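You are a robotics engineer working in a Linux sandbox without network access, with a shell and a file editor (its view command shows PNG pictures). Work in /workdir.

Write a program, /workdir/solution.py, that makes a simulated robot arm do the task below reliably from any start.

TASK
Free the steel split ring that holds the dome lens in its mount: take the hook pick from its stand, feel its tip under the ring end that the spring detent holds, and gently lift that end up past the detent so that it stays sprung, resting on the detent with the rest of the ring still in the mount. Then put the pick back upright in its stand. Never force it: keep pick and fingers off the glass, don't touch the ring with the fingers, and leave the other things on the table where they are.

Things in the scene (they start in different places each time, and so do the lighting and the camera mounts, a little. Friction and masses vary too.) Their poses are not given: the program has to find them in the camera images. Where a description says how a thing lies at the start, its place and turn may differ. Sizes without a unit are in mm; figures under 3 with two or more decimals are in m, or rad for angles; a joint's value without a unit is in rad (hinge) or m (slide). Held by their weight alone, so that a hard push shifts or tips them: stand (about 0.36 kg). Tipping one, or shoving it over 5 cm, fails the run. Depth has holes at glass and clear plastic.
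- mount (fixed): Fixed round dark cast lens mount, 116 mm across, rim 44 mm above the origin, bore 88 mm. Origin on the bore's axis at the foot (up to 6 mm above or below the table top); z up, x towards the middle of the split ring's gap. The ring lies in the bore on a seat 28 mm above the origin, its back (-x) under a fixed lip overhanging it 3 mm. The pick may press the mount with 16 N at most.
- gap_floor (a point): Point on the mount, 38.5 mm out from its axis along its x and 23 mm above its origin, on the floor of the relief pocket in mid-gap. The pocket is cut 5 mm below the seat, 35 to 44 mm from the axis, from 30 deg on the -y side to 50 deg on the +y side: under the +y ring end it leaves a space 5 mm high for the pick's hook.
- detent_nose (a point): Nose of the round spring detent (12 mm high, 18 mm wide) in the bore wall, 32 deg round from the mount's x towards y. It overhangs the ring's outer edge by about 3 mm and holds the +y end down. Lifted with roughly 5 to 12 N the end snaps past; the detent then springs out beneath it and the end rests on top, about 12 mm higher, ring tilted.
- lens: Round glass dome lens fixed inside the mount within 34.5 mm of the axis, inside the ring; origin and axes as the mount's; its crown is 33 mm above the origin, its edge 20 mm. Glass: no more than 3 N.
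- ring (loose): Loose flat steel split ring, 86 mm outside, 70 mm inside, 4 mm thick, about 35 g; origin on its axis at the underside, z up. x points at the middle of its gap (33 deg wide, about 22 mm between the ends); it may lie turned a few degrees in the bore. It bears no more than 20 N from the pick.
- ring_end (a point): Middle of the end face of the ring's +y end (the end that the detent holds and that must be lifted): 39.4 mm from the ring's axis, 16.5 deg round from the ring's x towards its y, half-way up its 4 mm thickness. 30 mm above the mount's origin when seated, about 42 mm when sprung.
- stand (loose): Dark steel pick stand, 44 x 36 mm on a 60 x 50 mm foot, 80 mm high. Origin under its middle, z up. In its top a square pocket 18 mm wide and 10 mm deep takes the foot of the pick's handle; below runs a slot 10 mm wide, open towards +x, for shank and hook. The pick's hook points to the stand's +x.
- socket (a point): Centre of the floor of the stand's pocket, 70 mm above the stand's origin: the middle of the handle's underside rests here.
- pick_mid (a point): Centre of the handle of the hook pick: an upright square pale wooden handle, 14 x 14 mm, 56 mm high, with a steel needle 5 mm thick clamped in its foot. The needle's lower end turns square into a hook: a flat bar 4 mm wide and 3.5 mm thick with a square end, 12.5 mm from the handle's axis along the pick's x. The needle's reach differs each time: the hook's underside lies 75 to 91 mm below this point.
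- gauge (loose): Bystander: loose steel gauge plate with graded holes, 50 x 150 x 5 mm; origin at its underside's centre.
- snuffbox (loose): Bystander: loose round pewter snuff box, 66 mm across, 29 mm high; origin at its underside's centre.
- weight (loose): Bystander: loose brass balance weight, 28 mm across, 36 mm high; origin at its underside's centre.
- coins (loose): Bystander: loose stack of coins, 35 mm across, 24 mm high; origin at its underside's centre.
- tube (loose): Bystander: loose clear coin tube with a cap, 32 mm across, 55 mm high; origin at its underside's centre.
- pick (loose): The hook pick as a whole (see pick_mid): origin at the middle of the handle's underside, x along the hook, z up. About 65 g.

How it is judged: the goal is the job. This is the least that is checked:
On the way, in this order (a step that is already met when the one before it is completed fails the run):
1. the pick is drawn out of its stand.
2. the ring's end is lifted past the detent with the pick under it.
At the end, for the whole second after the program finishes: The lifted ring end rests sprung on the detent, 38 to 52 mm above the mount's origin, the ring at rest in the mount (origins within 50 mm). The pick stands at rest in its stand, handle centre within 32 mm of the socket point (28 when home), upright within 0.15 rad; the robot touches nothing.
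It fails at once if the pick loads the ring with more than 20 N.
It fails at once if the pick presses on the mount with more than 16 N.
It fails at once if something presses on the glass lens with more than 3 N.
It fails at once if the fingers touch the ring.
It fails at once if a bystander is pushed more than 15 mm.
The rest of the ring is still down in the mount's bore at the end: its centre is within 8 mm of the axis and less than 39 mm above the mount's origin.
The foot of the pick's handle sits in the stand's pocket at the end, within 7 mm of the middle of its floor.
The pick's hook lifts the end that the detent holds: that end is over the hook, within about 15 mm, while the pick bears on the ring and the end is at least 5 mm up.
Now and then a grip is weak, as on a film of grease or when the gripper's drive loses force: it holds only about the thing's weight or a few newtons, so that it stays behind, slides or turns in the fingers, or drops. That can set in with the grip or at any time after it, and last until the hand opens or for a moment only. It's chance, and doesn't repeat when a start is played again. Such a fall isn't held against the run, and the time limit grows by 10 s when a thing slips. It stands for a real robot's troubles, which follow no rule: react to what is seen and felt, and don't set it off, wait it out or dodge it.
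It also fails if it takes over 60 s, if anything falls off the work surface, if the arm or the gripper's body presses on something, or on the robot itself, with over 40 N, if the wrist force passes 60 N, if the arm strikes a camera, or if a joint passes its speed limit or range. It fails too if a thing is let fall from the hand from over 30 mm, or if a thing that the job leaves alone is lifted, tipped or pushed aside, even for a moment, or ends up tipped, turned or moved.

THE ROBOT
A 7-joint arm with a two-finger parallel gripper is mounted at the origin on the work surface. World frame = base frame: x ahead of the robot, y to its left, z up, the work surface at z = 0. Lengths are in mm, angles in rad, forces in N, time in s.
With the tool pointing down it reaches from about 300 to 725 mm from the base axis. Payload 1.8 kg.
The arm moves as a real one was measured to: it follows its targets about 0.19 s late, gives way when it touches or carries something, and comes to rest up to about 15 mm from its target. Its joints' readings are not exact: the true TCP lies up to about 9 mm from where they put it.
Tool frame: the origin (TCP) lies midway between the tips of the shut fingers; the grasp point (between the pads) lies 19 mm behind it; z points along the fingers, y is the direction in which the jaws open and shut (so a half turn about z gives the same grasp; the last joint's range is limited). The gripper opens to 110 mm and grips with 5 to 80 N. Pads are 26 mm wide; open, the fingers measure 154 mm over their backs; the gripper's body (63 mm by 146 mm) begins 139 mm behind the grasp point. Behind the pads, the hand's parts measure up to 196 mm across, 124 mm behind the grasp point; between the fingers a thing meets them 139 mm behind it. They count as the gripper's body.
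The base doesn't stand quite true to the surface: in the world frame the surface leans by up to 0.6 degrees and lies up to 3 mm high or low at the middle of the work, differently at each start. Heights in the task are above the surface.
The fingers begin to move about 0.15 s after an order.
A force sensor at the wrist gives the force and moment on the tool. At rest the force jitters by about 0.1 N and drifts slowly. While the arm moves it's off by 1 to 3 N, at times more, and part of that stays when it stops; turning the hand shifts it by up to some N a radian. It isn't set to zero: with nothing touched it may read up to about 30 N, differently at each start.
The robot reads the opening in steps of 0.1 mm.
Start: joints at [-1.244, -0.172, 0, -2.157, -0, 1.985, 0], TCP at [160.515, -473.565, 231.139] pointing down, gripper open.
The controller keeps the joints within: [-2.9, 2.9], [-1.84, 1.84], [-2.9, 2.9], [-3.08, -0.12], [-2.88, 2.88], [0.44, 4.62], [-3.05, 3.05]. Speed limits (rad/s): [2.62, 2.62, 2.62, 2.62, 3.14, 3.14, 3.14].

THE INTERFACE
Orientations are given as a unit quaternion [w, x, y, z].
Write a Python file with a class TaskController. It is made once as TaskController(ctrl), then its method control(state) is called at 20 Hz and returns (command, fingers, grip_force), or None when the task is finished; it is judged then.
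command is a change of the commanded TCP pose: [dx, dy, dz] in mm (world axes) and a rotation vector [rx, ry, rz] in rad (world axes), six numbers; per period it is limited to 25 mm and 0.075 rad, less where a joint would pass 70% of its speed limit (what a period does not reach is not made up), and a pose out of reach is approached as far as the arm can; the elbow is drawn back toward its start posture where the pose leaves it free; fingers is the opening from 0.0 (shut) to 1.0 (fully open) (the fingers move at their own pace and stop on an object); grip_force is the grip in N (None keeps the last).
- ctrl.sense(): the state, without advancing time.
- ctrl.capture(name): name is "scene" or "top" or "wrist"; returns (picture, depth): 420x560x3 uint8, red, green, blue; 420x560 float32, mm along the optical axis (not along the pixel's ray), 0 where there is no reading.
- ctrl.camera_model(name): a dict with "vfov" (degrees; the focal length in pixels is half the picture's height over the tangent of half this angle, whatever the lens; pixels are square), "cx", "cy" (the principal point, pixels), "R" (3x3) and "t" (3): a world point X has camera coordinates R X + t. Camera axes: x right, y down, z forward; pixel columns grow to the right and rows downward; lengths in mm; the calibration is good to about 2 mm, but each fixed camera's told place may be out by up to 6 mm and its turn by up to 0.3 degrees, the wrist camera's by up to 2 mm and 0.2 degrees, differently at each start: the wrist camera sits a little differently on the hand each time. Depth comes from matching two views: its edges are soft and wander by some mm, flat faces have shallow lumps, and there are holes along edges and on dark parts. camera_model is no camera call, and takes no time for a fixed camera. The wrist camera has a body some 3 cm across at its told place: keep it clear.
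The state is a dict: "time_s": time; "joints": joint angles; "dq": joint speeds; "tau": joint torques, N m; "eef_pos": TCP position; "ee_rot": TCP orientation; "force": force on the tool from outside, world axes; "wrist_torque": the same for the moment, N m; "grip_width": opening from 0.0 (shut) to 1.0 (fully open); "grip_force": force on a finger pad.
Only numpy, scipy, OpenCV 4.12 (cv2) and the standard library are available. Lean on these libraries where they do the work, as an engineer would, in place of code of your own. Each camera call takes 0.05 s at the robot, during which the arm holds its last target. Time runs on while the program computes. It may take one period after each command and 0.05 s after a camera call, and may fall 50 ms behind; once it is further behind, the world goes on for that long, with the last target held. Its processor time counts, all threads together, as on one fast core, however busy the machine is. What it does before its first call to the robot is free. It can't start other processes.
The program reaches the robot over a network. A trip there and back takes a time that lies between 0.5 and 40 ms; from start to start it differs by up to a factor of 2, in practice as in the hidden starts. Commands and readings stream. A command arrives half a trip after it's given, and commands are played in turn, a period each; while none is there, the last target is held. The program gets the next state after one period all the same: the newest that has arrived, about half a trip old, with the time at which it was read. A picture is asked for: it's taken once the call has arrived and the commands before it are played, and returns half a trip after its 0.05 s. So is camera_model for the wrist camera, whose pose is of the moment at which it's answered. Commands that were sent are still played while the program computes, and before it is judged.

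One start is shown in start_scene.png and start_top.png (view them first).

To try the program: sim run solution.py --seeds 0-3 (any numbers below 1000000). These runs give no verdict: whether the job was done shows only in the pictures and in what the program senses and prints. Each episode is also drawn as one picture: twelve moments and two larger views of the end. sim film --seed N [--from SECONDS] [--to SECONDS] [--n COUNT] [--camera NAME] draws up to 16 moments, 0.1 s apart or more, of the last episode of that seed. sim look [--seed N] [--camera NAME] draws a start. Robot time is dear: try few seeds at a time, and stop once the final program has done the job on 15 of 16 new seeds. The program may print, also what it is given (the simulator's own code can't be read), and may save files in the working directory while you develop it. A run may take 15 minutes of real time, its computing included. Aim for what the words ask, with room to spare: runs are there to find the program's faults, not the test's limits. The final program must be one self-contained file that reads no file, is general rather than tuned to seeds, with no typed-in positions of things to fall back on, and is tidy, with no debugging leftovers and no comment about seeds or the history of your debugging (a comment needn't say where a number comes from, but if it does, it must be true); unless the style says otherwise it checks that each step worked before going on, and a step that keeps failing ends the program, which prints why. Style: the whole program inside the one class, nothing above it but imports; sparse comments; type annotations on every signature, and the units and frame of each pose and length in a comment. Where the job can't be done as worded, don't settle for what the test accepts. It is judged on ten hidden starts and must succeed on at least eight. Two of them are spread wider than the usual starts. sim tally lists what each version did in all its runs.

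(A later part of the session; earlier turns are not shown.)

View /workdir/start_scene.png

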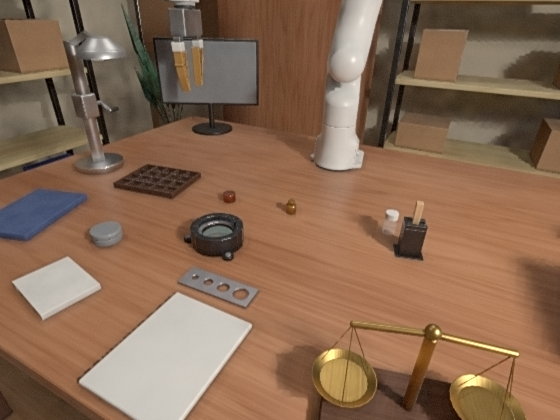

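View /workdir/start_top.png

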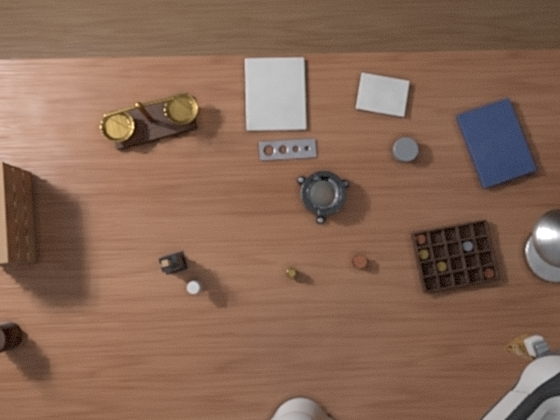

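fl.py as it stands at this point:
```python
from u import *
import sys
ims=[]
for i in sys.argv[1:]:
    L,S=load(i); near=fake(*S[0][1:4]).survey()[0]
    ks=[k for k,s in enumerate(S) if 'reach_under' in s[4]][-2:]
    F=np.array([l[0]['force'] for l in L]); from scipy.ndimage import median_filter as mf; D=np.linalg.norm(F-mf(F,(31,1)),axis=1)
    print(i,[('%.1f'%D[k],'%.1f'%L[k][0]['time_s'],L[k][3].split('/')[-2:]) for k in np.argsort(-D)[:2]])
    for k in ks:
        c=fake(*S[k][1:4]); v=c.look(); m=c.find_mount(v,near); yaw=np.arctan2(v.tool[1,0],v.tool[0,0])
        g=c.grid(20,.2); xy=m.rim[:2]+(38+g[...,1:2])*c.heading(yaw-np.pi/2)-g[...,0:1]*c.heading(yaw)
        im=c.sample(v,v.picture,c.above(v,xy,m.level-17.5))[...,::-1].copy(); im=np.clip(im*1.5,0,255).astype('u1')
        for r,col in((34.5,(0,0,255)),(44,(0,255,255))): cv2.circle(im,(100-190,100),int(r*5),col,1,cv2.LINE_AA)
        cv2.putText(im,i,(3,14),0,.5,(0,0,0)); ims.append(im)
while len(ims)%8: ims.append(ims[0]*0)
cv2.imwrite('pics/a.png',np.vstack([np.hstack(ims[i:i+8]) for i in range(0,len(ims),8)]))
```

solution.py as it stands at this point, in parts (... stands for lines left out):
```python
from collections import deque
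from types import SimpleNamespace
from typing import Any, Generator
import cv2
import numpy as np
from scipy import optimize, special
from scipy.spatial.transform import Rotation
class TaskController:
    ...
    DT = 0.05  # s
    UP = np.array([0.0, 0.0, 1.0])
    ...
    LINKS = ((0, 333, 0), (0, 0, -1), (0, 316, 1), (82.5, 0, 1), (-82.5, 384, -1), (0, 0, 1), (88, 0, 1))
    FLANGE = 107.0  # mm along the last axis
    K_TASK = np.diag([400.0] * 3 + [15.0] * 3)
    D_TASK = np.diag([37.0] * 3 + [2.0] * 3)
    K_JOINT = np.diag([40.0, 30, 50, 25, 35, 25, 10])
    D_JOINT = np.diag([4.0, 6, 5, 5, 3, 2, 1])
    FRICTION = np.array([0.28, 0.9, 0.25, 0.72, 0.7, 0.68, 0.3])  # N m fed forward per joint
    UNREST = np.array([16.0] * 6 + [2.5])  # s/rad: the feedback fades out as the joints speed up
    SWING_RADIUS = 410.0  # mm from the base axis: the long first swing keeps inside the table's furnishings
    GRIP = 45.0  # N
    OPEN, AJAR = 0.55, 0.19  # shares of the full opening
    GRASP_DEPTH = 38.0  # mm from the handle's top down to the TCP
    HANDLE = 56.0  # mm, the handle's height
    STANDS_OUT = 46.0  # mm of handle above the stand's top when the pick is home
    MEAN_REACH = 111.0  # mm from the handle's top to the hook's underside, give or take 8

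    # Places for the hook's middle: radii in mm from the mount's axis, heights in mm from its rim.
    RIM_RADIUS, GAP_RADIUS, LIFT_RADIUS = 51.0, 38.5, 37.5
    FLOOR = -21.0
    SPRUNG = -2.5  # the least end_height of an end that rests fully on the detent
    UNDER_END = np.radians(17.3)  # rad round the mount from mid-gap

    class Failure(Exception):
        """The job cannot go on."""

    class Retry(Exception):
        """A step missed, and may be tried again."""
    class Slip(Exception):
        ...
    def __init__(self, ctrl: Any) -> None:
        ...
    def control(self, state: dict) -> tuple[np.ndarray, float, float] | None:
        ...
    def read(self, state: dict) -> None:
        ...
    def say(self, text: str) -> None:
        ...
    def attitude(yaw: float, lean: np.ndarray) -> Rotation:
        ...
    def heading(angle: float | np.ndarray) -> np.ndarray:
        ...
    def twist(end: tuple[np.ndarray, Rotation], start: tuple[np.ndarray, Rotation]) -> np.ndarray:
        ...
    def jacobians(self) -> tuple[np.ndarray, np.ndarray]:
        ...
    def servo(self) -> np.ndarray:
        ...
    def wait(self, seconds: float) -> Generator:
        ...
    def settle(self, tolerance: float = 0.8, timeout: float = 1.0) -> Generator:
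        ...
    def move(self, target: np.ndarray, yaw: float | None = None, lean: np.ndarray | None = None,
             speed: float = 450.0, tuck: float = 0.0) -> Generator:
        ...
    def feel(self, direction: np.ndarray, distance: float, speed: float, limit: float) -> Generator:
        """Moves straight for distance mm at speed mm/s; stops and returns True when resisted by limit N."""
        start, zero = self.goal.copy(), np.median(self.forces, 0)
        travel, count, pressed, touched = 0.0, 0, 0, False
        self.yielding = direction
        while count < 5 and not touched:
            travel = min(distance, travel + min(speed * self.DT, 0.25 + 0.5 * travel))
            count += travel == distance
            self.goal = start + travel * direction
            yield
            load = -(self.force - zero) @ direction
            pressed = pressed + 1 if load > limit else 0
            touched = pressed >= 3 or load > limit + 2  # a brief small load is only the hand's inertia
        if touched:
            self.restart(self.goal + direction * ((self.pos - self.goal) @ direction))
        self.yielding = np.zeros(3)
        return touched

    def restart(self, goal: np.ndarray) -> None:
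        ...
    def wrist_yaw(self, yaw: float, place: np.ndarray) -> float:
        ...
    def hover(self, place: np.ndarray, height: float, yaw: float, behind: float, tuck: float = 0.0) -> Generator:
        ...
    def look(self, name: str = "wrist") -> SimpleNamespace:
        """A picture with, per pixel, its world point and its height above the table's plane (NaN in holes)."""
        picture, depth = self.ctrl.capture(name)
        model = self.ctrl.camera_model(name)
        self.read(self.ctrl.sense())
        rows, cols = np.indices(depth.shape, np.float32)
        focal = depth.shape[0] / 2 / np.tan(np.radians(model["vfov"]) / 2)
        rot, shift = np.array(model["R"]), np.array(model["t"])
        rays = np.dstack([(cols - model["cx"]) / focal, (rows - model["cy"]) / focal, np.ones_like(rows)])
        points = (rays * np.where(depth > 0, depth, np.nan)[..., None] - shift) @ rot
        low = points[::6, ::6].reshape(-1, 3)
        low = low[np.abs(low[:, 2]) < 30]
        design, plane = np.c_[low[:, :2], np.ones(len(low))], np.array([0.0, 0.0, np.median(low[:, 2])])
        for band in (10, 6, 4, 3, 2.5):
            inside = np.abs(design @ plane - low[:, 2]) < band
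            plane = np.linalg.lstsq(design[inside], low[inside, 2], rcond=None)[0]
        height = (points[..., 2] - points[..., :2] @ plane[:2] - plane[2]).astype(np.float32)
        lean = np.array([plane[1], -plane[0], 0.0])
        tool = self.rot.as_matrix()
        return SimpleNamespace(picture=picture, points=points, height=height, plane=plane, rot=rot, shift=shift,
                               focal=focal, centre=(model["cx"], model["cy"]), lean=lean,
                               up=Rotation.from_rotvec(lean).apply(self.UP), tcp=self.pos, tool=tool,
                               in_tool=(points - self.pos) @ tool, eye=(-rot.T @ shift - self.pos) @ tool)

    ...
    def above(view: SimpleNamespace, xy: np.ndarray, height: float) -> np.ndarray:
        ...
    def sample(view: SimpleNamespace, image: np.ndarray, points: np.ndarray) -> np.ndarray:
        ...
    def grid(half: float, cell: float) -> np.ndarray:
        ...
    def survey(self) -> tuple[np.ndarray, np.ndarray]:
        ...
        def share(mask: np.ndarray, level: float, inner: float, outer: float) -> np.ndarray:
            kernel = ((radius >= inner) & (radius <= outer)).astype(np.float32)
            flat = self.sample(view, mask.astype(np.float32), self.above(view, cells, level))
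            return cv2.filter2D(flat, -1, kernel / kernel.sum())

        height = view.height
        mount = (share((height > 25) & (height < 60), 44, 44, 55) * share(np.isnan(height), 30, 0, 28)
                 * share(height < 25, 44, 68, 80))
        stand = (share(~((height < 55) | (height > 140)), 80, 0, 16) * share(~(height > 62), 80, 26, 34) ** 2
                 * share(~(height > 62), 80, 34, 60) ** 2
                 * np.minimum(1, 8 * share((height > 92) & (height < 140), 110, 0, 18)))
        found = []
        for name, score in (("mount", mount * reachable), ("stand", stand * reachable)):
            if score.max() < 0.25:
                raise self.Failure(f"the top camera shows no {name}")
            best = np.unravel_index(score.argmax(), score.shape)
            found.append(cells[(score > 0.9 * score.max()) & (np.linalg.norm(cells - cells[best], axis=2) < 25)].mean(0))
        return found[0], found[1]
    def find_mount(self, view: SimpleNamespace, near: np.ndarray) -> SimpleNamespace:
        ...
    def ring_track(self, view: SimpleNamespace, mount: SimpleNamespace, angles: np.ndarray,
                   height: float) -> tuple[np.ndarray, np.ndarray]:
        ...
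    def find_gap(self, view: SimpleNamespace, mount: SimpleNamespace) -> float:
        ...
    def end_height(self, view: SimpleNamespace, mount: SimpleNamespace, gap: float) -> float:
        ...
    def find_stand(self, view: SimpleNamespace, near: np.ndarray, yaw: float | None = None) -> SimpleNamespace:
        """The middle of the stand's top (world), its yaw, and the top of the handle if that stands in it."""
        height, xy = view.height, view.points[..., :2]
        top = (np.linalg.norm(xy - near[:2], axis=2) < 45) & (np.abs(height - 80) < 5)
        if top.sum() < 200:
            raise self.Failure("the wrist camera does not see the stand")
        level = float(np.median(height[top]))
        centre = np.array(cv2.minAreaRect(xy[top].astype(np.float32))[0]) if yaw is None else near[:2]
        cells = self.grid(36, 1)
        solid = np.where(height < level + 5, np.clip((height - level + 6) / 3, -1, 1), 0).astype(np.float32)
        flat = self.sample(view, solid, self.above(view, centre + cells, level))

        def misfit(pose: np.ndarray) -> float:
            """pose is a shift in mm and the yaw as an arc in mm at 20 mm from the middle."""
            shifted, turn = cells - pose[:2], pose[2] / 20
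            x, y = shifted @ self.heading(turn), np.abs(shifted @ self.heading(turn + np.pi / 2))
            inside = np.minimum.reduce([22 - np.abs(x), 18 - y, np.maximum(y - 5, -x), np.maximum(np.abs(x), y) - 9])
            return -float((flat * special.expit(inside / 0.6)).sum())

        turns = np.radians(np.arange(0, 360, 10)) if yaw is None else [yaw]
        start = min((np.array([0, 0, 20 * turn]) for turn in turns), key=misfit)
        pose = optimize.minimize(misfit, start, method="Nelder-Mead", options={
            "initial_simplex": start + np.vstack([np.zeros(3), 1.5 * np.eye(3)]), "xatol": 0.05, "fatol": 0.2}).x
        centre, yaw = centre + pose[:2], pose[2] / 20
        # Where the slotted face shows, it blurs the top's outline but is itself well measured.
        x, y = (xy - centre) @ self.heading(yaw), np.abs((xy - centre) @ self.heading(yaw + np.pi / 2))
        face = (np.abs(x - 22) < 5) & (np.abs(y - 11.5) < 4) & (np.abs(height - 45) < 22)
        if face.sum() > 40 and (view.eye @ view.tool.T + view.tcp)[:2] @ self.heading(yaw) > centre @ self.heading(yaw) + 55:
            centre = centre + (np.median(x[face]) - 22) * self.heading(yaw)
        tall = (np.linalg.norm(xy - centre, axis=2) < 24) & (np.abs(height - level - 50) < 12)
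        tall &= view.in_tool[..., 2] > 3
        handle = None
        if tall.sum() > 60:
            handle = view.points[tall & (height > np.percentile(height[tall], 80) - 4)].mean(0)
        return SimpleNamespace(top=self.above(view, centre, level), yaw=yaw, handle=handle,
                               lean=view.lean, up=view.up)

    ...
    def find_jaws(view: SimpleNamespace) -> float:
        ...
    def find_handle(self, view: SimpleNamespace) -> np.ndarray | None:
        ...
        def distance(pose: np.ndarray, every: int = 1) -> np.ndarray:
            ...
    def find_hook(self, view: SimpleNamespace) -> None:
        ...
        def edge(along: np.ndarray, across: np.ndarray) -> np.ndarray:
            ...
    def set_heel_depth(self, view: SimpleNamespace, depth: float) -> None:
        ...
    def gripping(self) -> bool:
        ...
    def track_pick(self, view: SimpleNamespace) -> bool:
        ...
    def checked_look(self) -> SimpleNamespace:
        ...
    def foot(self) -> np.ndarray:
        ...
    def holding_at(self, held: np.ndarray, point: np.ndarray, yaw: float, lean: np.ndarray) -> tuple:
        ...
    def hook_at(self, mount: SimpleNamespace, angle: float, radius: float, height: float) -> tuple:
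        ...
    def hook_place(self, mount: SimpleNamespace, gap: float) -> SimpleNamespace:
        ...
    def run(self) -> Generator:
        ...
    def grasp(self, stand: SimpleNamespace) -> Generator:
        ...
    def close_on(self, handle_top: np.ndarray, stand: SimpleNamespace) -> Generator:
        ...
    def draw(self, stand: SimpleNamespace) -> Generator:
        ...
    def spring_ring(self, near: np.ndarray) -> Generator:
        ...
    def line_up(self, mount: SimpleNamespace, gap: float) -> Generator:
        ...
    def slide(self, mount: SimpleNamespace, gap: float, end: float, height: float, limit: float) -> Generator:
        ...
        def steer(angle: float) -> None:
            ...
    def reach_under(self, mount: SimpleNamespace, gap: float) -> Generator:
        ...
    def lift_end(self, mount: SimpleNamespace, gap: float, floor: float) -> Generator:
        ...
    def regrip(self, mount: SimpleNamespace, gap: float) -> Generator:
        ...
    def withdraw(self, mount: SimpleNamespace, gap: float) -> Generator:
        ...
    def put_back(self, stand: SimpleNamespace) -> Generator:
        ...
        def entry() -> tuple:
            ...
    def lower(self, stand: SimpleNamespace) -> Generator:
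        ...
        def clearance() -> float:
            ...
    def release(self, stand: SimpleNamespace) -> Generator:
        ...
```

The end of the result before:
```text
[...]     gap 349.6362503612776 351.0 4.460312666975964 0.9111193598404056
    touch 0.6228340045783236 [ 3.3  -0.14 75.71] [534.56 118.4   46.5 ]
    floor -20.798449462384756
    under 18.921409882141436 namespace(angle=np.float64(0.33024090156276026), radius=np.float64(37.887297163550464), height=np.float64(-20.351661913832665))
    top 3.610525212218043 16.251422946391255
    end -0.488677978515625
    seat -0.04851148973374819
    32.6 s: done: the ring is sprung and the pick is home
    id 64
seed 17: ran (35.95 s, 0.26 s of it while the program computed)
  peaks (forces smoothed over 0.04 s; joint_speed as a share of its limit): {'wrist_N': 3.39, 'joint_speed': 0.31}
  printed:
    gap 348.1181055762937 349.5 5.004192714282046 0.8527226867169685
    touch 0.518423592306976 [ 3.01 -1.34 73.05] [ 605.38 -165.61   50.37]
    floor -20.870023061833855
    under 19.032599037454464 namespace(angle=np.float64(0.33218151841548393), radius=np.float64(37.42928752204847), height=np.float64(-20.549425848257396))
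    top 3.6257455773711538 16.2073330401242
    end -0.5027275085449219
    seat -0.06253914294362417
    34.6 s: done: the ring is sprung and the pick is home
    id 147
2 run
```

```bash
cd /workdir; python3 - <<'E'
s=open('fl.py').read()
s=s.replace("""ks=[k for k,s in enumerate(S) if 'reach_under' in s[4]][-2:]""","""T=np.array([l[0]['time_s'] for l in L]); ks=[k for k,s in enumerate(S) if k and 'reach_under' in L[np.searchsorted(T,s[3]['time_s']-.02)-2][3]][-2:]""")
open('fl.py','w').write(s)
E
python3 fl.py 53 130 64 59 31 2 58 37 87 45 27 147 >/dev/null
```

View /workdir/pics/a.png

```bash
cd /workdir; cp solution.py solution_dev.py; sed -i '/# DEV/d; s/np.radians(17.3)  # rad round the mount from mid-gap/np.radians(16.5)  # rad round the mount from mid-gap to the end face/' solution.py; awk 'length>120{print FILENAME": "FNR}' solution.py; sed -n 1,110p solution.py; sed -n '/# ---- The job/,$p' solution.py
```

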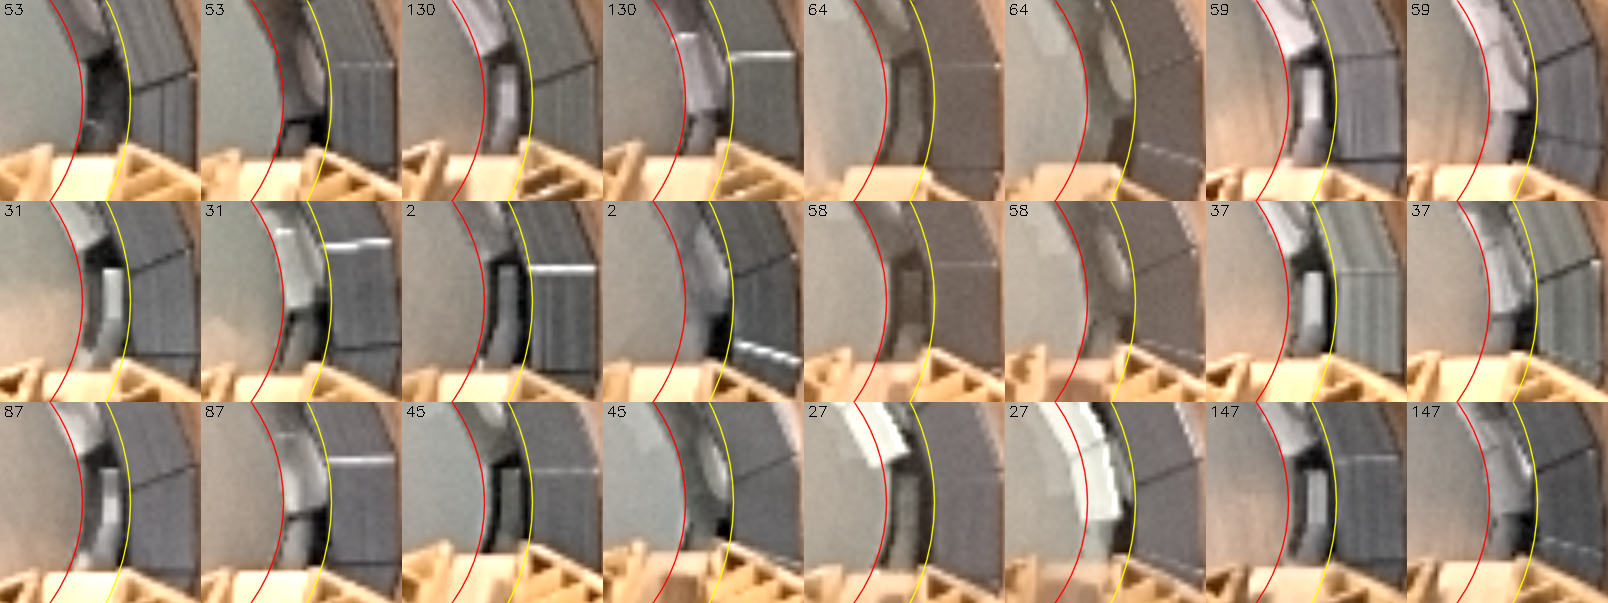

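```text
solution.py: 291
solution.py: 379
from collections import deque
from types import SimpleNamespace
from typing import Any, Generator

import cv2
import numpy as np
from scipy import optimize, special
from scipy.spatial.transform import Rotation


class TaskController:
    """Springs the split ring with the hook pick, then puts the pick back in its stand.

    Lengths are in mm, angles in rad, forces in N, and points in the world frame, unless noted.
    A hand pose is (TCP position, yaw of the tool's x about world z, lean from straight down as a
    world rotation vector). The pick is held with its hook along the tool's x, facing the camera.
    Steps are generators that yield once per control period.
    """

    DT = 0.05  # s
    UP = np.array([0.0, 0.0, 1.0])

    # Arm: modified DH rows (a mm, d mm, twist in quarter turns), then a model of its impedance (SI units).
    LINKS = ((0, 333, 0), (0, 0, -1), (0, 316, 1), (82.5, 0, 1), (-82.5, 384, -1), (0, 0, 1), (88, 0, 1))
    FLANGE = 107.0  # mm along the last axis
    K_TASK = np.diag([400.0] * 3 + [15.0] * 3)
    D_TASK = np.diag([37.0] * 3 + [2.0] * 3)
    K_JOINT = np.diag([40.0, 30, 50, 25, 35, 25, 10])
    D_JOINT = np.diag([4.0, 6, 5, 5, 3, 2, 1])
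    FRICTION = np.array([0.28, 0.9, 0.25, 0.72, 0.7, 0.68, 0.3])  # N m fed forward per joint
    UNREST = np.array([16.0] * 6 + [2.5])  # s/rad: the feedback fades out as the joints speed up

    SWING_RADIUS = 410.0  # mm from the base axis: the long first swing keeps inside the table's furnishings

    GRIP = 45.0  # N
    OPEN, AJAR = 0.55, 0.19  # shares of the full opening
    GRASP_DEPTH = 38.0  # mm from the handle's top down to the TCP
    HANDLE = 56.0  # mm, the handle's height
    STANDS_OUT = 46.0  # mm of handle above the stand's top when the pick is home
    MEAN_REACH = 111.0  # mm from the handle's top to the hook's underside, give or take 8

    # Places for the hook's middle: radii in mm from the mount's axis, heights in mm from its rim.
    RIM_RADIUS, GAP_RADIUS, LIFT_RADIUS = 51.0, 38.5, 37.5
    FLOOR = -21.0
    SPRUNG = -2.5  # the least end_height of an end that rests fully on the detent
    UNDER_END = np.radians(16.5)  # rad round the mount from mid-gap to the end face

    class Failure(Exception):
        """The job cannot go on."""

    class Retry(Exception):
        """A step missed, and may be tried again."""

    class Slip(Exception):
        """The grip is weak or the pick has moved in it."""

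    def __init__(self, ctrl: Any) -> None:
        self.ctrl = ctrl
        self.read(ctrl.sense())
        x_axis = self.rot.apply([1.0, 0.0, 0.0])
        self.goal, self.yaw, self.lean = self.pos.copy(), float(np.arctan2(x_axis[1], x_axis[0])), np.zeros(3)
        self.goals = deque([(self.goal, self.attitude(self.yaw, self.lean))] * 3, maxlen=3)
        self.sent = (self.pos.copy(), self.rot)  # the commanded TCP pose
        self.bias = np.zeros(6)  # integral term: m and rad, world axes
        self.elbow_rate = np.zeros(7)  # rad/s
        self.push = np.zeros(3)  # N fed forward at the TCP, world axes
        self.yielding = np.zeros(3)  # unit world direction in which the integral term rests, or zero
        self.forces = deque([self.force], maxlen=9)
        self.opening = 1.0
        # Tool frame as the wrist camera sees it, mm: the jaws' mid-plane, the handle's top, the needle's foot.
        self.jaw_y, self.top, self.heel = 0.0, np.zeros(3), np.zeros(3)
        self.handle = np.zeros(3)  # the last result of find_handle that was acted on
        self.reach = None  # mm from the handle's top to the hook's underside, once felt
        self.slipped = False  # whether the grip has failed since the fingers last closed
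        self.sprung = False
        self.job = self.run()

    def control(self, state: dict) -> tuple[np.ndarray, float, float] | None:
        self.read(state)
        self.forces.append(self.force)
        try:
            next(self.job)
        except StopIteration:
            return None
        except self.Failure as reason:
            self.say(f"stopped: {reason}")
            return None
        return self.servo(), self.opening, self.GRIP

    def read(self, state: dict) -> None:
        self.state = state
        self.pos = np.array(state["eef_pos"], float)
        self.rot = Rotation.from_quat(np.roll(state["ee_rot"], -1))
        self.force = np.array(state["force"], float)

    def say(self, text: str) -> None:
        print(f"{self.state['time_s']:.1f} s: {text}")

    # ---- Arm

    @staticmethod
    def attitude(yaw: float, lean: np.ndarray) -> Rotation:
        return Rotation.from_rotvec(lean) * Rotation.from_euler("xz", [np.pi, yaw])

    @staticmethod
    def heading(angle: float | np.ndarray) -> np.ndarray:
        return np.stack([np.cos(angle), np.sin(angle)], -1)

    @staticmethod
    def twist(end: tuple[np.ndarray, Rotation], start: tuple[np.ndarray, Rotation]) -> np.ndarray:
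    # ---- The job

    def run(self) -> Generator:
        mount_xy, stand_xy = self.survey()
        tuck = max(0.0, (np.hypot(*self.pos[:2]) + np.hypot(*stand_xy)) / 2 - self.SWING_RADIUS)
        yield from self.hover(stand_xy, 175, np.arctan2(stand_xy[1], stand_xy[0]) + np.pi / 2, 50, tuck)
        stand = self.find_stand(self.look(), stand_xy)
        held = False
        for _ in range(4):
            if not held:
                stand = yield from self.grasp(stand)
            try:
                yield from self.draw(stand)
                if not self.sprung:
                    yield from self.spring_ring(mount_xy)
            except self.Slip as reason:
                self.say(str(reason))
            try:
                seat = yield from self.put_back(stand)
                held = not self.sprung and (yield from self.close_on(seat.top + self.STANDS_OUT * seat.up, seat))
            except self.Slip as reason:
                self.say(str(reason))
                held = False
            if not held:
                stand = yield from self.release(stand)
                home = stand.handle is not None and abs(stand.handle[2] - stand.top[2] - self.STANDS_OUT) < 3
                if self.sprung and home:
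                    self.say("done: the ring is sprung and the pick is home")
                    return
        raise self.Failure("the pick keeps slipping")

    def grasp(self, stand: SimpleNamespace) -> Generator:
        """Takes the pick by its handle; returns the stand as last seen."""
        for _ in range(3):
            if stand.handle is None:
                raise self.Failure("the pick is not in its stand, and cannot be taken from where it lies")
            self.opening = self.OPEN
            yield from self.move(stand.handle + 15 * stand.up, self.wrist_yaw(stand.yaw, stand.top), stand.lean)
            yield from self.settle(2.0, 0.5)
            view = self.look()
            stand, self.jaw_y = self.find_stand(view, stand.top, stand.yaw), self.find_jaws(view)
            if stand.handle is not None and (yield from self.close_on(stand.handle, stand)):
                return stand
            self.say("the fingers missed the handle")
            stand = yield from self.release(stand)
        raise self.Failure("the handle cannot be grasped")

    def close_on(self, handle_top: np.ndarray, stand: SimpleNamespace) -> Generator:
        """Grips the handle of the pick as it stands in the stand; tells whether it is then seen in the fingers."""
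        if self.opening < self.OPEN:
            self.opening = self.OPEN
            yield from self.wait(0.25)
        yaw = self.wrist_yaw(stand.yaw, stand.top)
        target = handle_top - self.attitude(yaw, stand.lean).apply([0, self.jaw_y, -self.GRASP_DEPTH])
        yield from self.move(target, yaw, stand.lean, 120)
        yield from self.settle(1.0, 0.7)
        self.opening, self.slipped = 0.0, False
        yield from self.wait(0.5)
        handle = self.find_handle(self.look()) if self.gripping() else None
        if handle is None:
            return False
        self.handle, self.top = handle, np.array([handle[0], self.jaw_y, handle[1]])
        self.heel = self.top + Rotation.from_euler("y", handle[2]).apply([0, 0, self.reach or self.MEAN_REACH])
        return True

    def draw(self, stand: SimpleNamespace) -> Generator:
        for lift in (20, 80):
            yield from self.move(self.goal + lift * stand.up, speed=130)
            yield from self.wait(0.15)
            self.checked_look()

    def spring_ring(self, near: np.ndarray) -> Generator:
        clear = self.goal[2]  # world z of the TCP at which the hook clears the stand
        for _ in range(4):
            yield from self.hover(near, clear, self.yaw, 75)
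            view = self.checked_look()
            self.find_hook(view)
            try:
                mount = self.find_mount(view, near)
                near, gap = mount.rim, self.find_gap(view, mount)
            except self.Retry as reason:
                self.say(str(reason))
                continue
            try:
                mount = yield from self.line_up(mount, gap)
                floor = yield from self.reach_under(mount, gap)
                yield from self.lift_end(mount, gap, floor)
            except (self.Retry, self.Slip) as reason:
                self.say(str(reason))
            yield from self.withdraw(mount, gap)
            if self.sprung:
                return
            self.say("the ring's end does not rest on the detent yet")
            if self.slipped:
                raise self.Slip("going back to the stand for a better grip")
            yield from self.move(np.r_[self.goal[:2], clear])
        raise self.Failure("the ring's end cannot be lifted")

    def line_up(self, mount: SimpleNamespace, gap: float) -> Generator:
        """Brings the hook over the gap, first gauging the needle's reach on the rim; returns the mount anew."""
        yield from self.move(*self.hook_at(mount, gap, self.RIM_RADIUS, 15))
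        if self.reach is None:
            yield from self.settle(2.5, 0.4)
            yield from self.move(*self.hook_at(mount, gap, self.RIM_RADIUS, 8))
            touched = yield from self.feel(-mount.up, 19, 12, 1.2)
            yield from self.wait(0.15)
            view = self.checked_look()
            mount = self.find_mount(view, mount.rim)
            height = self.hook_place(mount, gap).height
            if not touched or height > 7:
                raise self.Retry("the hook did not find the rim")
            self.set_heel_depth(view, self.heel[2] + height)
            self.reach = float(np.linalg.norm(self.heel - self.top))
            yield from self.move(self.goal + 4 * mount.up)
        else:
            yield from self.settle(1.5, 0.5)
            mount = self.find_mount(self.checked_look(), mount.rim)
        yield from self.move(*self.hook_at(mount, gap, self.GAP_RADIUS, 3))
        yield from self.settle()
        return mount

    def slide(self, mount: SimpleNamespace, gap: float, end: float, height: float, limit: float) -> Generator:
        """Runs the hook round the mount to end rad from mid-gap, backing off if resisted by limit N."""
        def steer(angle: float) -> None:
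            radius = np.interp(angle, [0, self.UNDER_END], [self.GAP_RADIUS, self.LIFT_RADIUS])
            self.goal, self.yaw, self.lean = self.hook_at(mount, gap + angle, radius, height)

        start, zero = self.hook_place(mount, gap).angle, np.median(self.forces, 0)
        back = np.sign(start - end)
        for angle in np.r_[np.linspace(start, end, 2 + int(abs(end - start) / 0.015)), [end] * 5]:
            steer(angle)
            yield
            if back * (self.force - zero)[:2] @ self.heading(gap + angle + np.pi / 2) > limit:
                steer(self.hook_place(mount, gap).angle + 0.03 * back)
                yield from self.wait(0.3)
                return

    def reach_under(self, mount: SimpleNamespace, gap: float) -> Generator:
        """Feels down to the pocket's floor and along it under the ring's end; returns the floor's height."""
        touched = yield from self.feel(-mount.up, self.hook_place(mount, gap).height - self.FLOOR + 3.5, 14, 1.2)
        yield from self.wait(0.15)
        self.checked_look()
        floor = self.hook_place(mount, gap).height
        if not touched or abs(floor - self.FLOOR) > 2:
            raise self.Retry("the hook did not land on the pocket's floor")
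        self.yielding = mount.up
        yield from self.slide(mount, gap, self.UNDER_END, floor, 2.5)
        self.checked_look()
        if self.hook_place(mount, gap).angle < 0.65 * self.UNDER_END:
            raise self.Retry("the hook did not get under the ring's end")
        return floor

    def lift_end(self, mount: SimpleNamespace, gap: float, floor: float) -> Generator:
        """Pulls up with a slowly growing force until the end gives, then carries it clear of the detent."""
        start, zero, pull, rise = self.goal.copy(), np.median(self.forces, 0), 0.0, 0.0
        deadline = self.state["time_s"] + 6
        while rise < 7:
            if -(self.force - zero) @ mount.up > 15 or pull > 17 or self.state["time_s"] > deadline:
                raise self.Retry("the ring's end does not give")
            last, rise = rise, self.hook_place(mount, gap).height - floor
            pull += 0.3 * np.clip(1 - (rise - last) / 0.7, -2, 1)
            self.goal, self.push = start + (rise + 1) * mount.up, pull * mount.up
            yield
        self.push, self.yielding = np.zeros(3), np.zeros(3)
        self.restart(start + 12 * mount.up)
        yield from self.wait(0.3)
        yield from self.feel(mount.up, 4.5, 12, 4)

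    def regrip(self, mount: SimpleNamespace, gap: float) -> Generator:
        """For a grip too weak to carry the pick: stands it on the rim or the pocket's floor and grips afresh."""
        self.say("taking a fresh grip")
        hook = self.hook_place(mount, gap)
        drop = hook.height - (0 if hook.radius > 44 else self.FLOOR)
        regain = self.top[2] + self.GRASP_DEPTH
        yield from self.feel(-mount.up, max(drop, 0) + max(regain, 0) + 1, 12, 2.0)
        self.opening = self.AJAR
        yield from self.wait(0.15)
        self.opening = 0.0
        yield from self.wait(0.4)
        self.track_pick(self.look())
        self.slipped = False

    def withdraw(self, mount: SimpleNamespace, gap: float) -> Generator:
        """Takes the hook out by way of the gap, and looks whether the end rests on the detent."""
        self.push, self.yielding = np.zeros(3), np.zeros(3)
        self.restart(self.goal + mount.up * ((self.pos - self.goal) @ mount.up))
        caught = proven = False  # proven: a doubtful grip has had its short trial lift
        for step in range(10):
            view = self.look()
            end = self.end_height(view, mount, gap)
            self.sprung = end > self.SPRUNG
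            left_behind = self.track_pick(view) and step > 0 and not caught
            hook = self.hook_place(mount, gap)
            if hook.height > 10:
                return
            if left_behind:
                yield from self.regrip(mount, gap)
                hook = self.hook_place(mount, gap)
            if hook.radius < 44 and hook.height < 0 and (caught or abs(hook.angle) > 0.06):
                height = np.clip(end - 12, self.FLOOR + 1, self.FLOOR + 9)
                yield from self.move(*self.hook_at(mount, gap + hook.angle, self.LIFT_RADIUS, height))
                yield from self.slide(mount, gap, 0.0, height, 4)
                caught = False
            else:
                rise = 7 if self.slipped and not proven else 18 - hook.height
                caught, proven = (yield from self.feel(mount.up, rise, 45, 3.5)), True
        raise self.Failure("the hook is caught in the mount")

    def put_back(self, stand: SimpleNamespace) -> Generator:
        """Seats the pick in its stand without letting go; returns the stand as seen from close by."""
        def entry() -> tuple:
            spot = stand.top + 15 * stand.up + 2.5 * np.r_[self.heading(stand.yaw), 0]  # off the slot's closed end
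            return self.holding_at(self.heel, spot, stand.yaw, stand.lean)

        self.track_pick(self.look())
        heel = self.pos + self.rot.apply(self.heel) - stand.top
        in_slot = np.hypot(*heel[:2]) < 8 and heel[2] < -5
        for _ in range(3):
            if not in_slot:
                target, yaw, lean = entry()
                clear = target[2] + 8  # world z of the TCP
                if self.goal[2] < clear - 10:
                    yield from self.move(np.r_[self.goal[:2], clear])
                yield from self.move(np.r_[target[:2], clear], yaw, lean)
                yield from self.settle(2.5, 0.5)
                view = self.look()
                self.track_pick(view)
                self.find_hook(view)
                stand = self.find_stand(view, stand.top, stand.yaw)
                yield from self.move(*entry())
                yield from self.settle(1.0, 0.6)
            seat = yield from self.lower(stand)
            if seat is not None:
                return seat
            self.say("the pick did not go into its pocket")
            in_slot = False
        raise self.Failure("the pick cannot be seated in its stand")

    def lower(self, stand: SimpleNamespace) -> Generator:
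        """Lowers the needle down the slot and the foot into the pocket; returns the stand anew, or None if blocked."""
        def clearance() -> float:
            return float((self.pos + self.rot.apply(self.foot()) - stand.top) @ stand.up)

        if clearance() > 8 and (yield from self.feel(-stand.up, clearance() - 5, 55, 3.5)) and clearance() > 3:
            return None
        for nudge in ((0, 0), (1.5, 0), (0, 1.5), (0, -1.5), (-1.5, 0)):  # mm along the stand's x and y
            yield from self.wait(0.1)
            view = self.look()
            self.track_pick(view)
            stand = self.find_stand(view, stand.top, stand.yaw)
            if clearance() > -3:
                spot = stand.top + Rotation.from_euler("z", stand.yaw).apply([*nudge, 3])
                yield from self.move(*self.holding_at(self.foot(), spot, stand.yaw, stand.lean))
                yield from self.settle(0.7, 0.6)
            yield from self.feel(-stand.up, max(clearance() + 13, 3), 16, 1.8)
            self.track_pick(self.look())
            if clearance() < -6.5:
                return stand
        return None

    def release(self, stand: SimpleNamespace) -> Generator:
        """Opens the fingers and looks at the stand from above; returns it as seen."""
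        self.opening = self.OPEN
        yield from self.wait(0.4)
        clear = max(self.goal[2], stand.top[2] + 68)  # world z of the TCP
        yield from self.move(np.r_[self.goal[:2], clear], speed=150)
        if np.linalg.norm(self.goal[:2] - stand.top[:2]) > 15:
            yield from self.hover(stand.top, clear + 15, stand.yaw, 50)
        yield from self.wait(0.15)
        return self.find_stand(self.look(), stand.top, stand.yaw)
```

```bash
cd /workdir; python3 - <<'E'
s=open('/workdir/solution.py').read()
def rep(x,y):
    global s
    assert x in s,x; s=s.replace(x,y)
rep("self.RIM_RADIUS, 8))\n            touched = yield from self.feel(-mount.up, 19, 12, 1.2)","self.RIM_RADIUS, 9))\n            touched = yield from self.feel(-mount.up, 28, 12, 1.2)")
rep('''            raise self.Retry("the hook did not land''','''            self.reach = None
            raise self.Retry("the hook did not land''')
rep('''            found.append(cells[(score > 0.9 * score.max()) & (np.linalg.norm(cells - cells[best], axis=2) < 25)].mean(0))
''','''            peak = (score > 0.9 * score.max()) & (np.linalg.norm(cells - cells[best], axis=2) < 25)
            found.append(cells[peak].mean(0))
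''')
rep('''        if face.sum() > 40 and (view.eye @ view.tool.T + view.tcp)[:2] @ self.heading(yaw) > centre @ self.heading(yaw) + 55:
''','''        camera = view.tcp + view.tool @ view.eye
        if face.sum() > 40 and (camera[:2] - centre) @ self.heading(yaw) > 55:
''')
rep('''        """A picture with, per pixel, its world point and its height above the table's plane (NaN in holes)."""''',
'''        """A picture with, per pixel, its world point and its height above the table's plane (NaN in holes).

        in_tool holds the same points, and eye the camera's place, in the tool frame; lean and up are the table's.
        """''')
rep('''        """Moves straight for distance mm''','''        """Moves along a world direction for distance mm''')
rep("at speed mm/s; stops and returns True when resisted by limit N.","at speed mm/s; returns True if stopped by limit N.")
open('/workdir/solution.py','w').write(s)
E
awk 'length>120{print FNR}' solution.py; grep -n "print\|DEV\|dbg" solution.py; sim run solution.py --seeds 100-107
```

```text
97:        print(f"{self.state['time_s']:.1f} s: {text}")
seed 100: ran (34.02 s, 0.22 s of it while the program computed)
  peaks (forces smoothed over 0.04 s; joint_speed as a share of its limit): {'wrist_N': 3.67, 'joint_speed': 0.43}
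  printed:
    32.7 s: done: the ring is sprung and the pick is home
seed 101: ran (34.28 s, 0.3 s of it while the program computed)
  peaks (forces smoothed over 0.04 s; joint_speed as a share of its limit): {'wrist_N': 3.17, 'joint_speed': 0.34}
  printed:
    33.0 s: done: the ring is sprung and the pick is home
seed 102: ran (34.53 s, 0.15 s of it while the program computed)
  peaks (forces smoothed over 0.04 s; joint_speed as a share of its limit): {'wrist_N': 3.08, 'joint_speed': 0.28}
  printed:
    33.2 s: done: the ring is sprung and the pick is home
seed 103: ran (34.53 s, 0.32 s of it while the program computed)
  peaks (forces smoothed over 0.04 s; joint_speed as a share of its limit): {'wrist_N': 3.71, 'joint_speed': 0.3}
  printed:
    33.2 s: done: the ring is sprung and the pick is home
seed 104: ran (36.07 s, 0.28 s of it while the program computed)
  peaks (forces smoothed over 0.04 s; joint_speed as a share of its limit): {'wrist_N': 3.1, 'joint_speed': 0.36}
  printed:
    34.8 s: done: the ring is sprung and the pick is home
seed 105: ran (34.68 s, 0.23 s of it while the program computed)
  peaks (forces smoothed over 0.04 s; joint_speed as a share of its limit): {'wrist_N': 3.37, 'joint_speed': 0.3}
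  printed:
    33.4 s: done: the ring is sprung and the pick is home
seed 106: ran (33.93 s, 0.19 s of it while the program computed)
  peaks (forces smoothed over 0.04 s; joint_speed as a share of its limit): {'wrist_N': 2.94, 'joint_speed': 0.3}
  printed:
    32.6 s: done: the ring is sprung and the pick is home
seed 107: ran (33.93 s, 0.2 s of it while the program computed)
  peaks (forces smoothed over 0.04 s; joint_speed as a share of its limit): {'wrist_N': 3.5, 'joint_speed': 0.26}
  printed:
    32.6 s: done: the ring is sprung and the pick is home
seed 100 drawn, picture: /workdir/pics/film_46_100.png
seed 101 drawn, picture: /workdir/pics/film_46_101.png
seed 102 drawn, picture: /workdir/pics/film_46_102.png
seed 103 drawn, picture: /workdir/pics/film_46_103.png
seed 104 drawn, picture: /workdir/pics/film_46_104.png
seed 105 drawn, picture: /workdir/pics/film_46_105.png
seed 106 drawn, picture: /workdir/pics/film_46_106.png
seed 107 drawn, picture: /workdir/pics/film_46_107.png
8 run
```

```bash
cd /workdir; sim run solution.py --seeds 108-115
```

View /workdir/pics/film_46_104.png

```text
seed 108: ran (34.33 s, 0.19 s of it while the program computed)
  peaks (forces smoothed over 0.04 s; joint_speed as a share of its limit): {'wrist_N': 3.28, 'joint_speed': 0.36}
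  printed:
    33.0 s: done: the ring is sprung and the pick is home
seed 109: ran (43.61 s, 0.32 s of it while the program computed)
  peaks (forces smoothed over 0.04 s; joint_speed as a share of its limit): {'wrist_N': 3.16, 'joint_speed': 0.4}
  printed:
    9.0 s: the pick has moved in the fingers
    42.3 s: done: the ring is sprung and the pick is home
seed 110: ran (34.24 s, 0.23 s of it while the program computed)
  peaks (forces smoothed over 0.04 s; joint_speed as a share of its limit): {'wrist_N': 3.19, 'joint_speed': 0.4}
  printed:
    32.9 s: done: the ring is sprung and the pick is home
seed 111: ran (35.59 s, 0.27 s of it while the program computed)
  peaks (forces smoothed over 0.04 s; joint_speed as a share of its limit): {'wrist_N': 4.56, 'joint_speed': 0.27}
  printed:
    34.3 s: done: the ring is sprung and the pick is home
seed 112: ran (37.56 s, 0.31 s of it while the program computed)
  peaks (forces smoothed over 0.04 s; joint_speed as a share of its limit): {'wrist_N': 3.16, 'joint_speed': 0.44}
  printed:
    8.0 s: the pick has moved in the fingers
    36.3 s: done: the ring is sprung and the pick is home
seed 113: ran (41.58 s, 0.35 s of it while the program computed)
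  peaks (forces smoothed over 0.04 s; joint_speed as a share of its limit): {'wrist_N': 3.04, 'joint_speed': 0.44}
  printed:
    8.5 s: the grip has gone weak
    40.3 s: done: the ring is sprung and the pick is home
seed 114: ran (34.65 s, 0.3 s of it while the program computed)
  peaks (forces smoothed over 0.04 s; joint_speed as a share of its limit): {'wrist_N': 2.9, 'joint_speed': 0.34}
  printed:
    33.4 s: done: the ring is sprung and the pick is home
seed 115: ran (34.86 s, 0.24 s of it while the program computed)
  peaks (forces smoothed over 0.04 s; joint_speed as a share of its limit): {'wrist_N': 3.21, 'joint_speed': 0.41}
  printed:
    33.6 s: done: the ring is sprung and the pick is home
seed 108 drawn, picture: /workdir/pics/film_54_108.png
seed 109 drawn, picture: /workdir/pics/film_54_109.png
seed 110 drawn, picture: /workdir/pics/film_54_110.png
seed 111 drawn, picture: /workdir/pics/film_54_111.png
seed 112 drawn, picture: /workdir/pics/film_54_112.png
seed 113 drawn, picture: /workdir/pics/film_54_113.png
seed 114 drawn, picture: /workdir/pics/film_54_114.png
seed 115 drawn, picture: /workdir/pics/film_54_115.png
8 run
```

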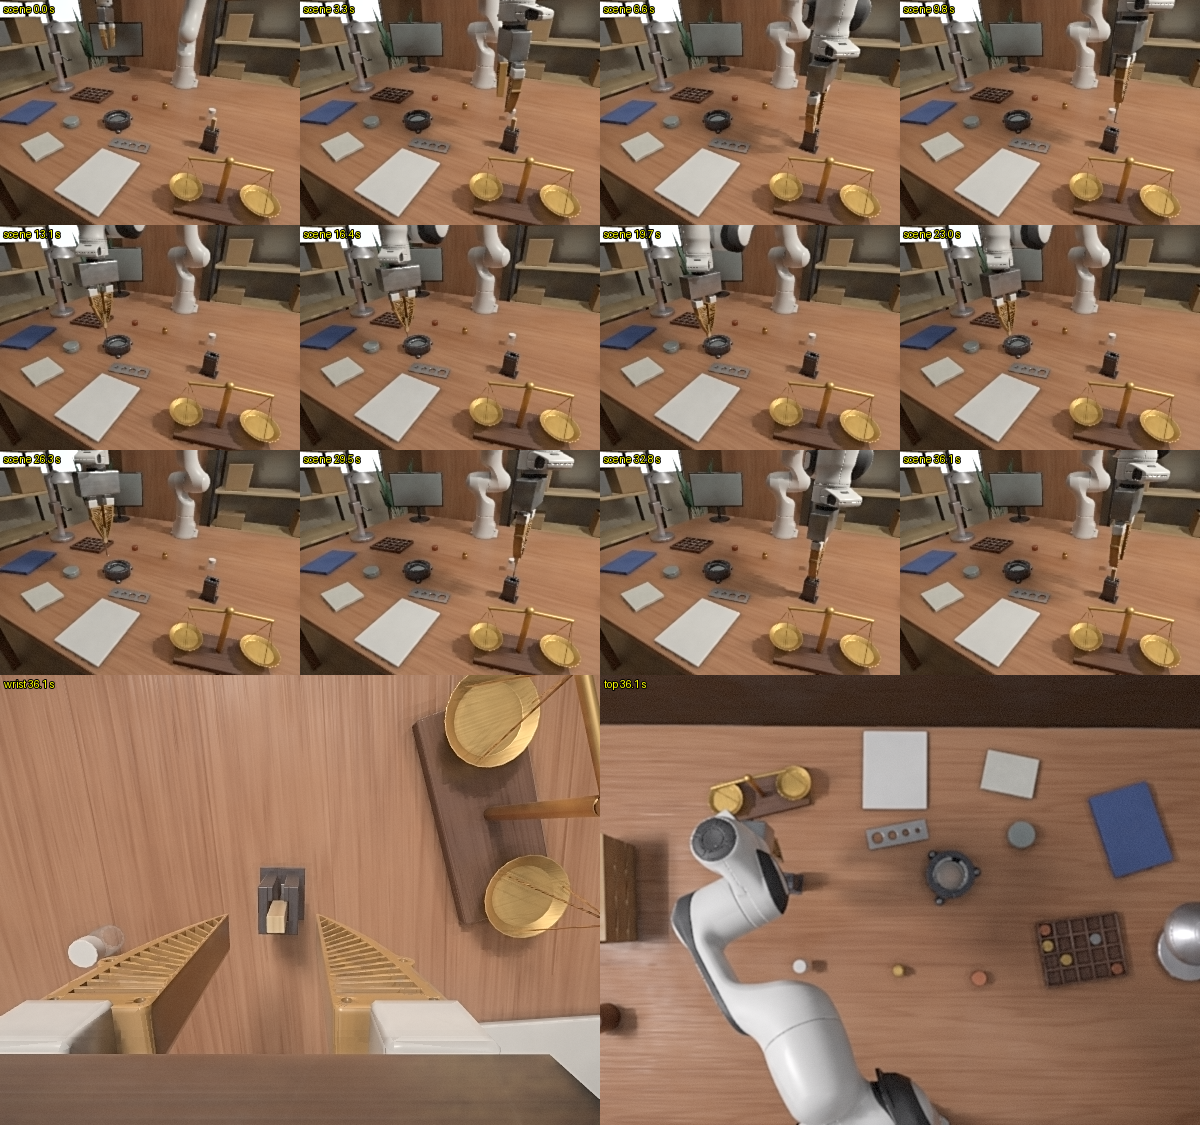

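```bash
cd /workdir; python3 - <<'E'
import cv2,numpy as np,glob
T=[]
for s in range(100,116):
    im=cv2.imread(glob.glob(f'pics/film_*_{s}.png')[0])
    w=cv2.resize(im[845:965,220:340],(200,200),interpolation=cv2.INTER_CUBIC); t=cv2.resize(im[790:1010,750:1050],(273,200)); x=np.hstack([w,t]); cv2.putText(x,str(s),(3,15),0,.55,(0,0,0),2); T.append(x)
cv2.imwrite('pics/a.png',np.vstack([np.hstack(T[i:i+4]) for i in range(0,16,4)]))
E
sim film --seed 111 --from 17 --to 25 --n 12 --camera wrist; sim tally
```

View /workdir/pics/a.png

```text
picture: /workdir/pics/part_3_111.png
versions 1-6: 15 runs
version 7, dev.py: 2 runs, on seeds 2-3; peak wrist force 8 N, highest fall 0 mm, largest shift of a thing to be left alone 0 mm
version 8, dev.py: 4 runs, on seeds 3-6; peak wrist force 10 N, highest fall 0 mm, largest shift of a thing to be left alone 0 mm
version 9, dev.py: 8 runs, on seeds 7-14; peak wrist force 4 N, highest fall 0 mm, largest shift of a thing to be left alone 0 mm
version 10, devi.py: 1 runs, on seeds 5; peak wrist force 3 N, highest fall 30 mm, largest shift of a thing to be left alone 0 mm
version 11, devi.py: 1 runs, on seeds 5; peak wrist force 3 N, highest fall 12 mm, largest shift of a thing to be left alone 0 mm
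version 12, devi.py: 1 runs, on seeds 6; peak wrist force 3 N, highest fall 0 mm, largest shift of a thing to be left alone 0 mm
version 13, devi.py: 1 runs, on seeds 8; peak wrist force 3 N, highest fall 0 mm, largest shift of a thing to be left alone 0 mm
version 14, devi.py: 1 runs, on seeds 11; peak wrist force 3 N, highest fall 0 mm, largest shift of a thing to be left alone 0 mm
version 15, devi.py: 1 runs, on seeds 13; peak wrist force 3 N, highest fall 0 mm, largest shift of a thing to be left alone 0 mm
version 16, devi.py: 1 runs, on seeds 13; peak wrist force 4 N, highest fall 0 mm, largest shift of a thing to be left alone 0 mm
version 17, dev.py: 2 runs, on seeds 16-17; peak wrist force 3 N, highest fall 0 mm, largest shift of a thing to be left alone 0 mm
version 18, solution.py as it stands: 16 runs, on seeds 100-115; peak wrist force 5 N, highest fall 0 mm, largest shift of a thing to be left alone 0 mm
```

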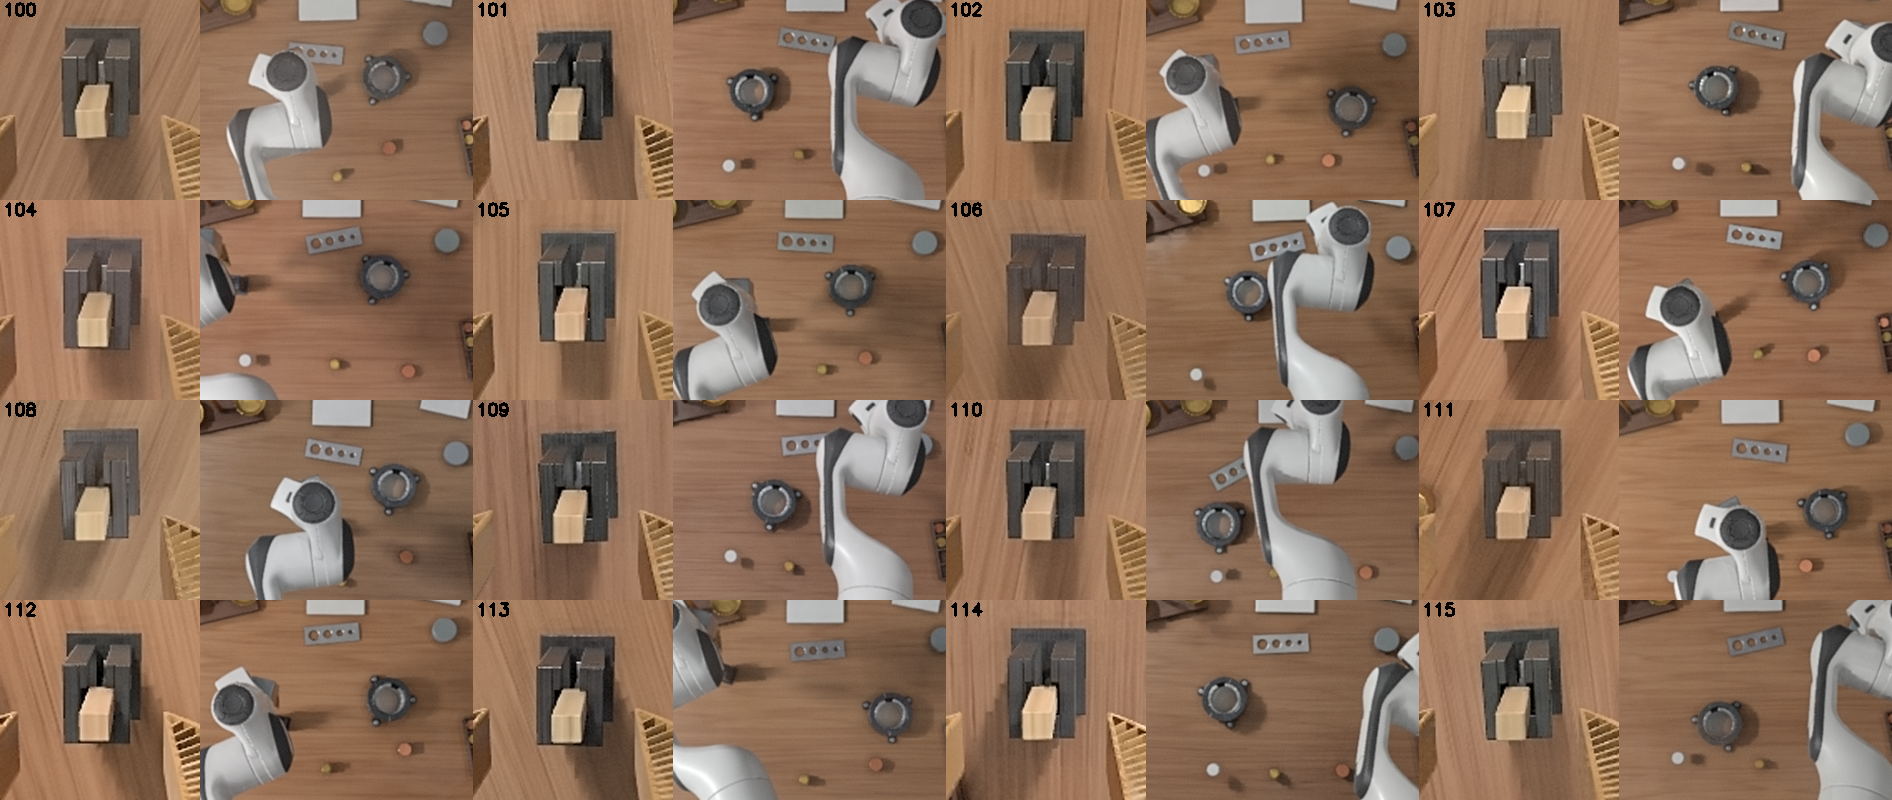

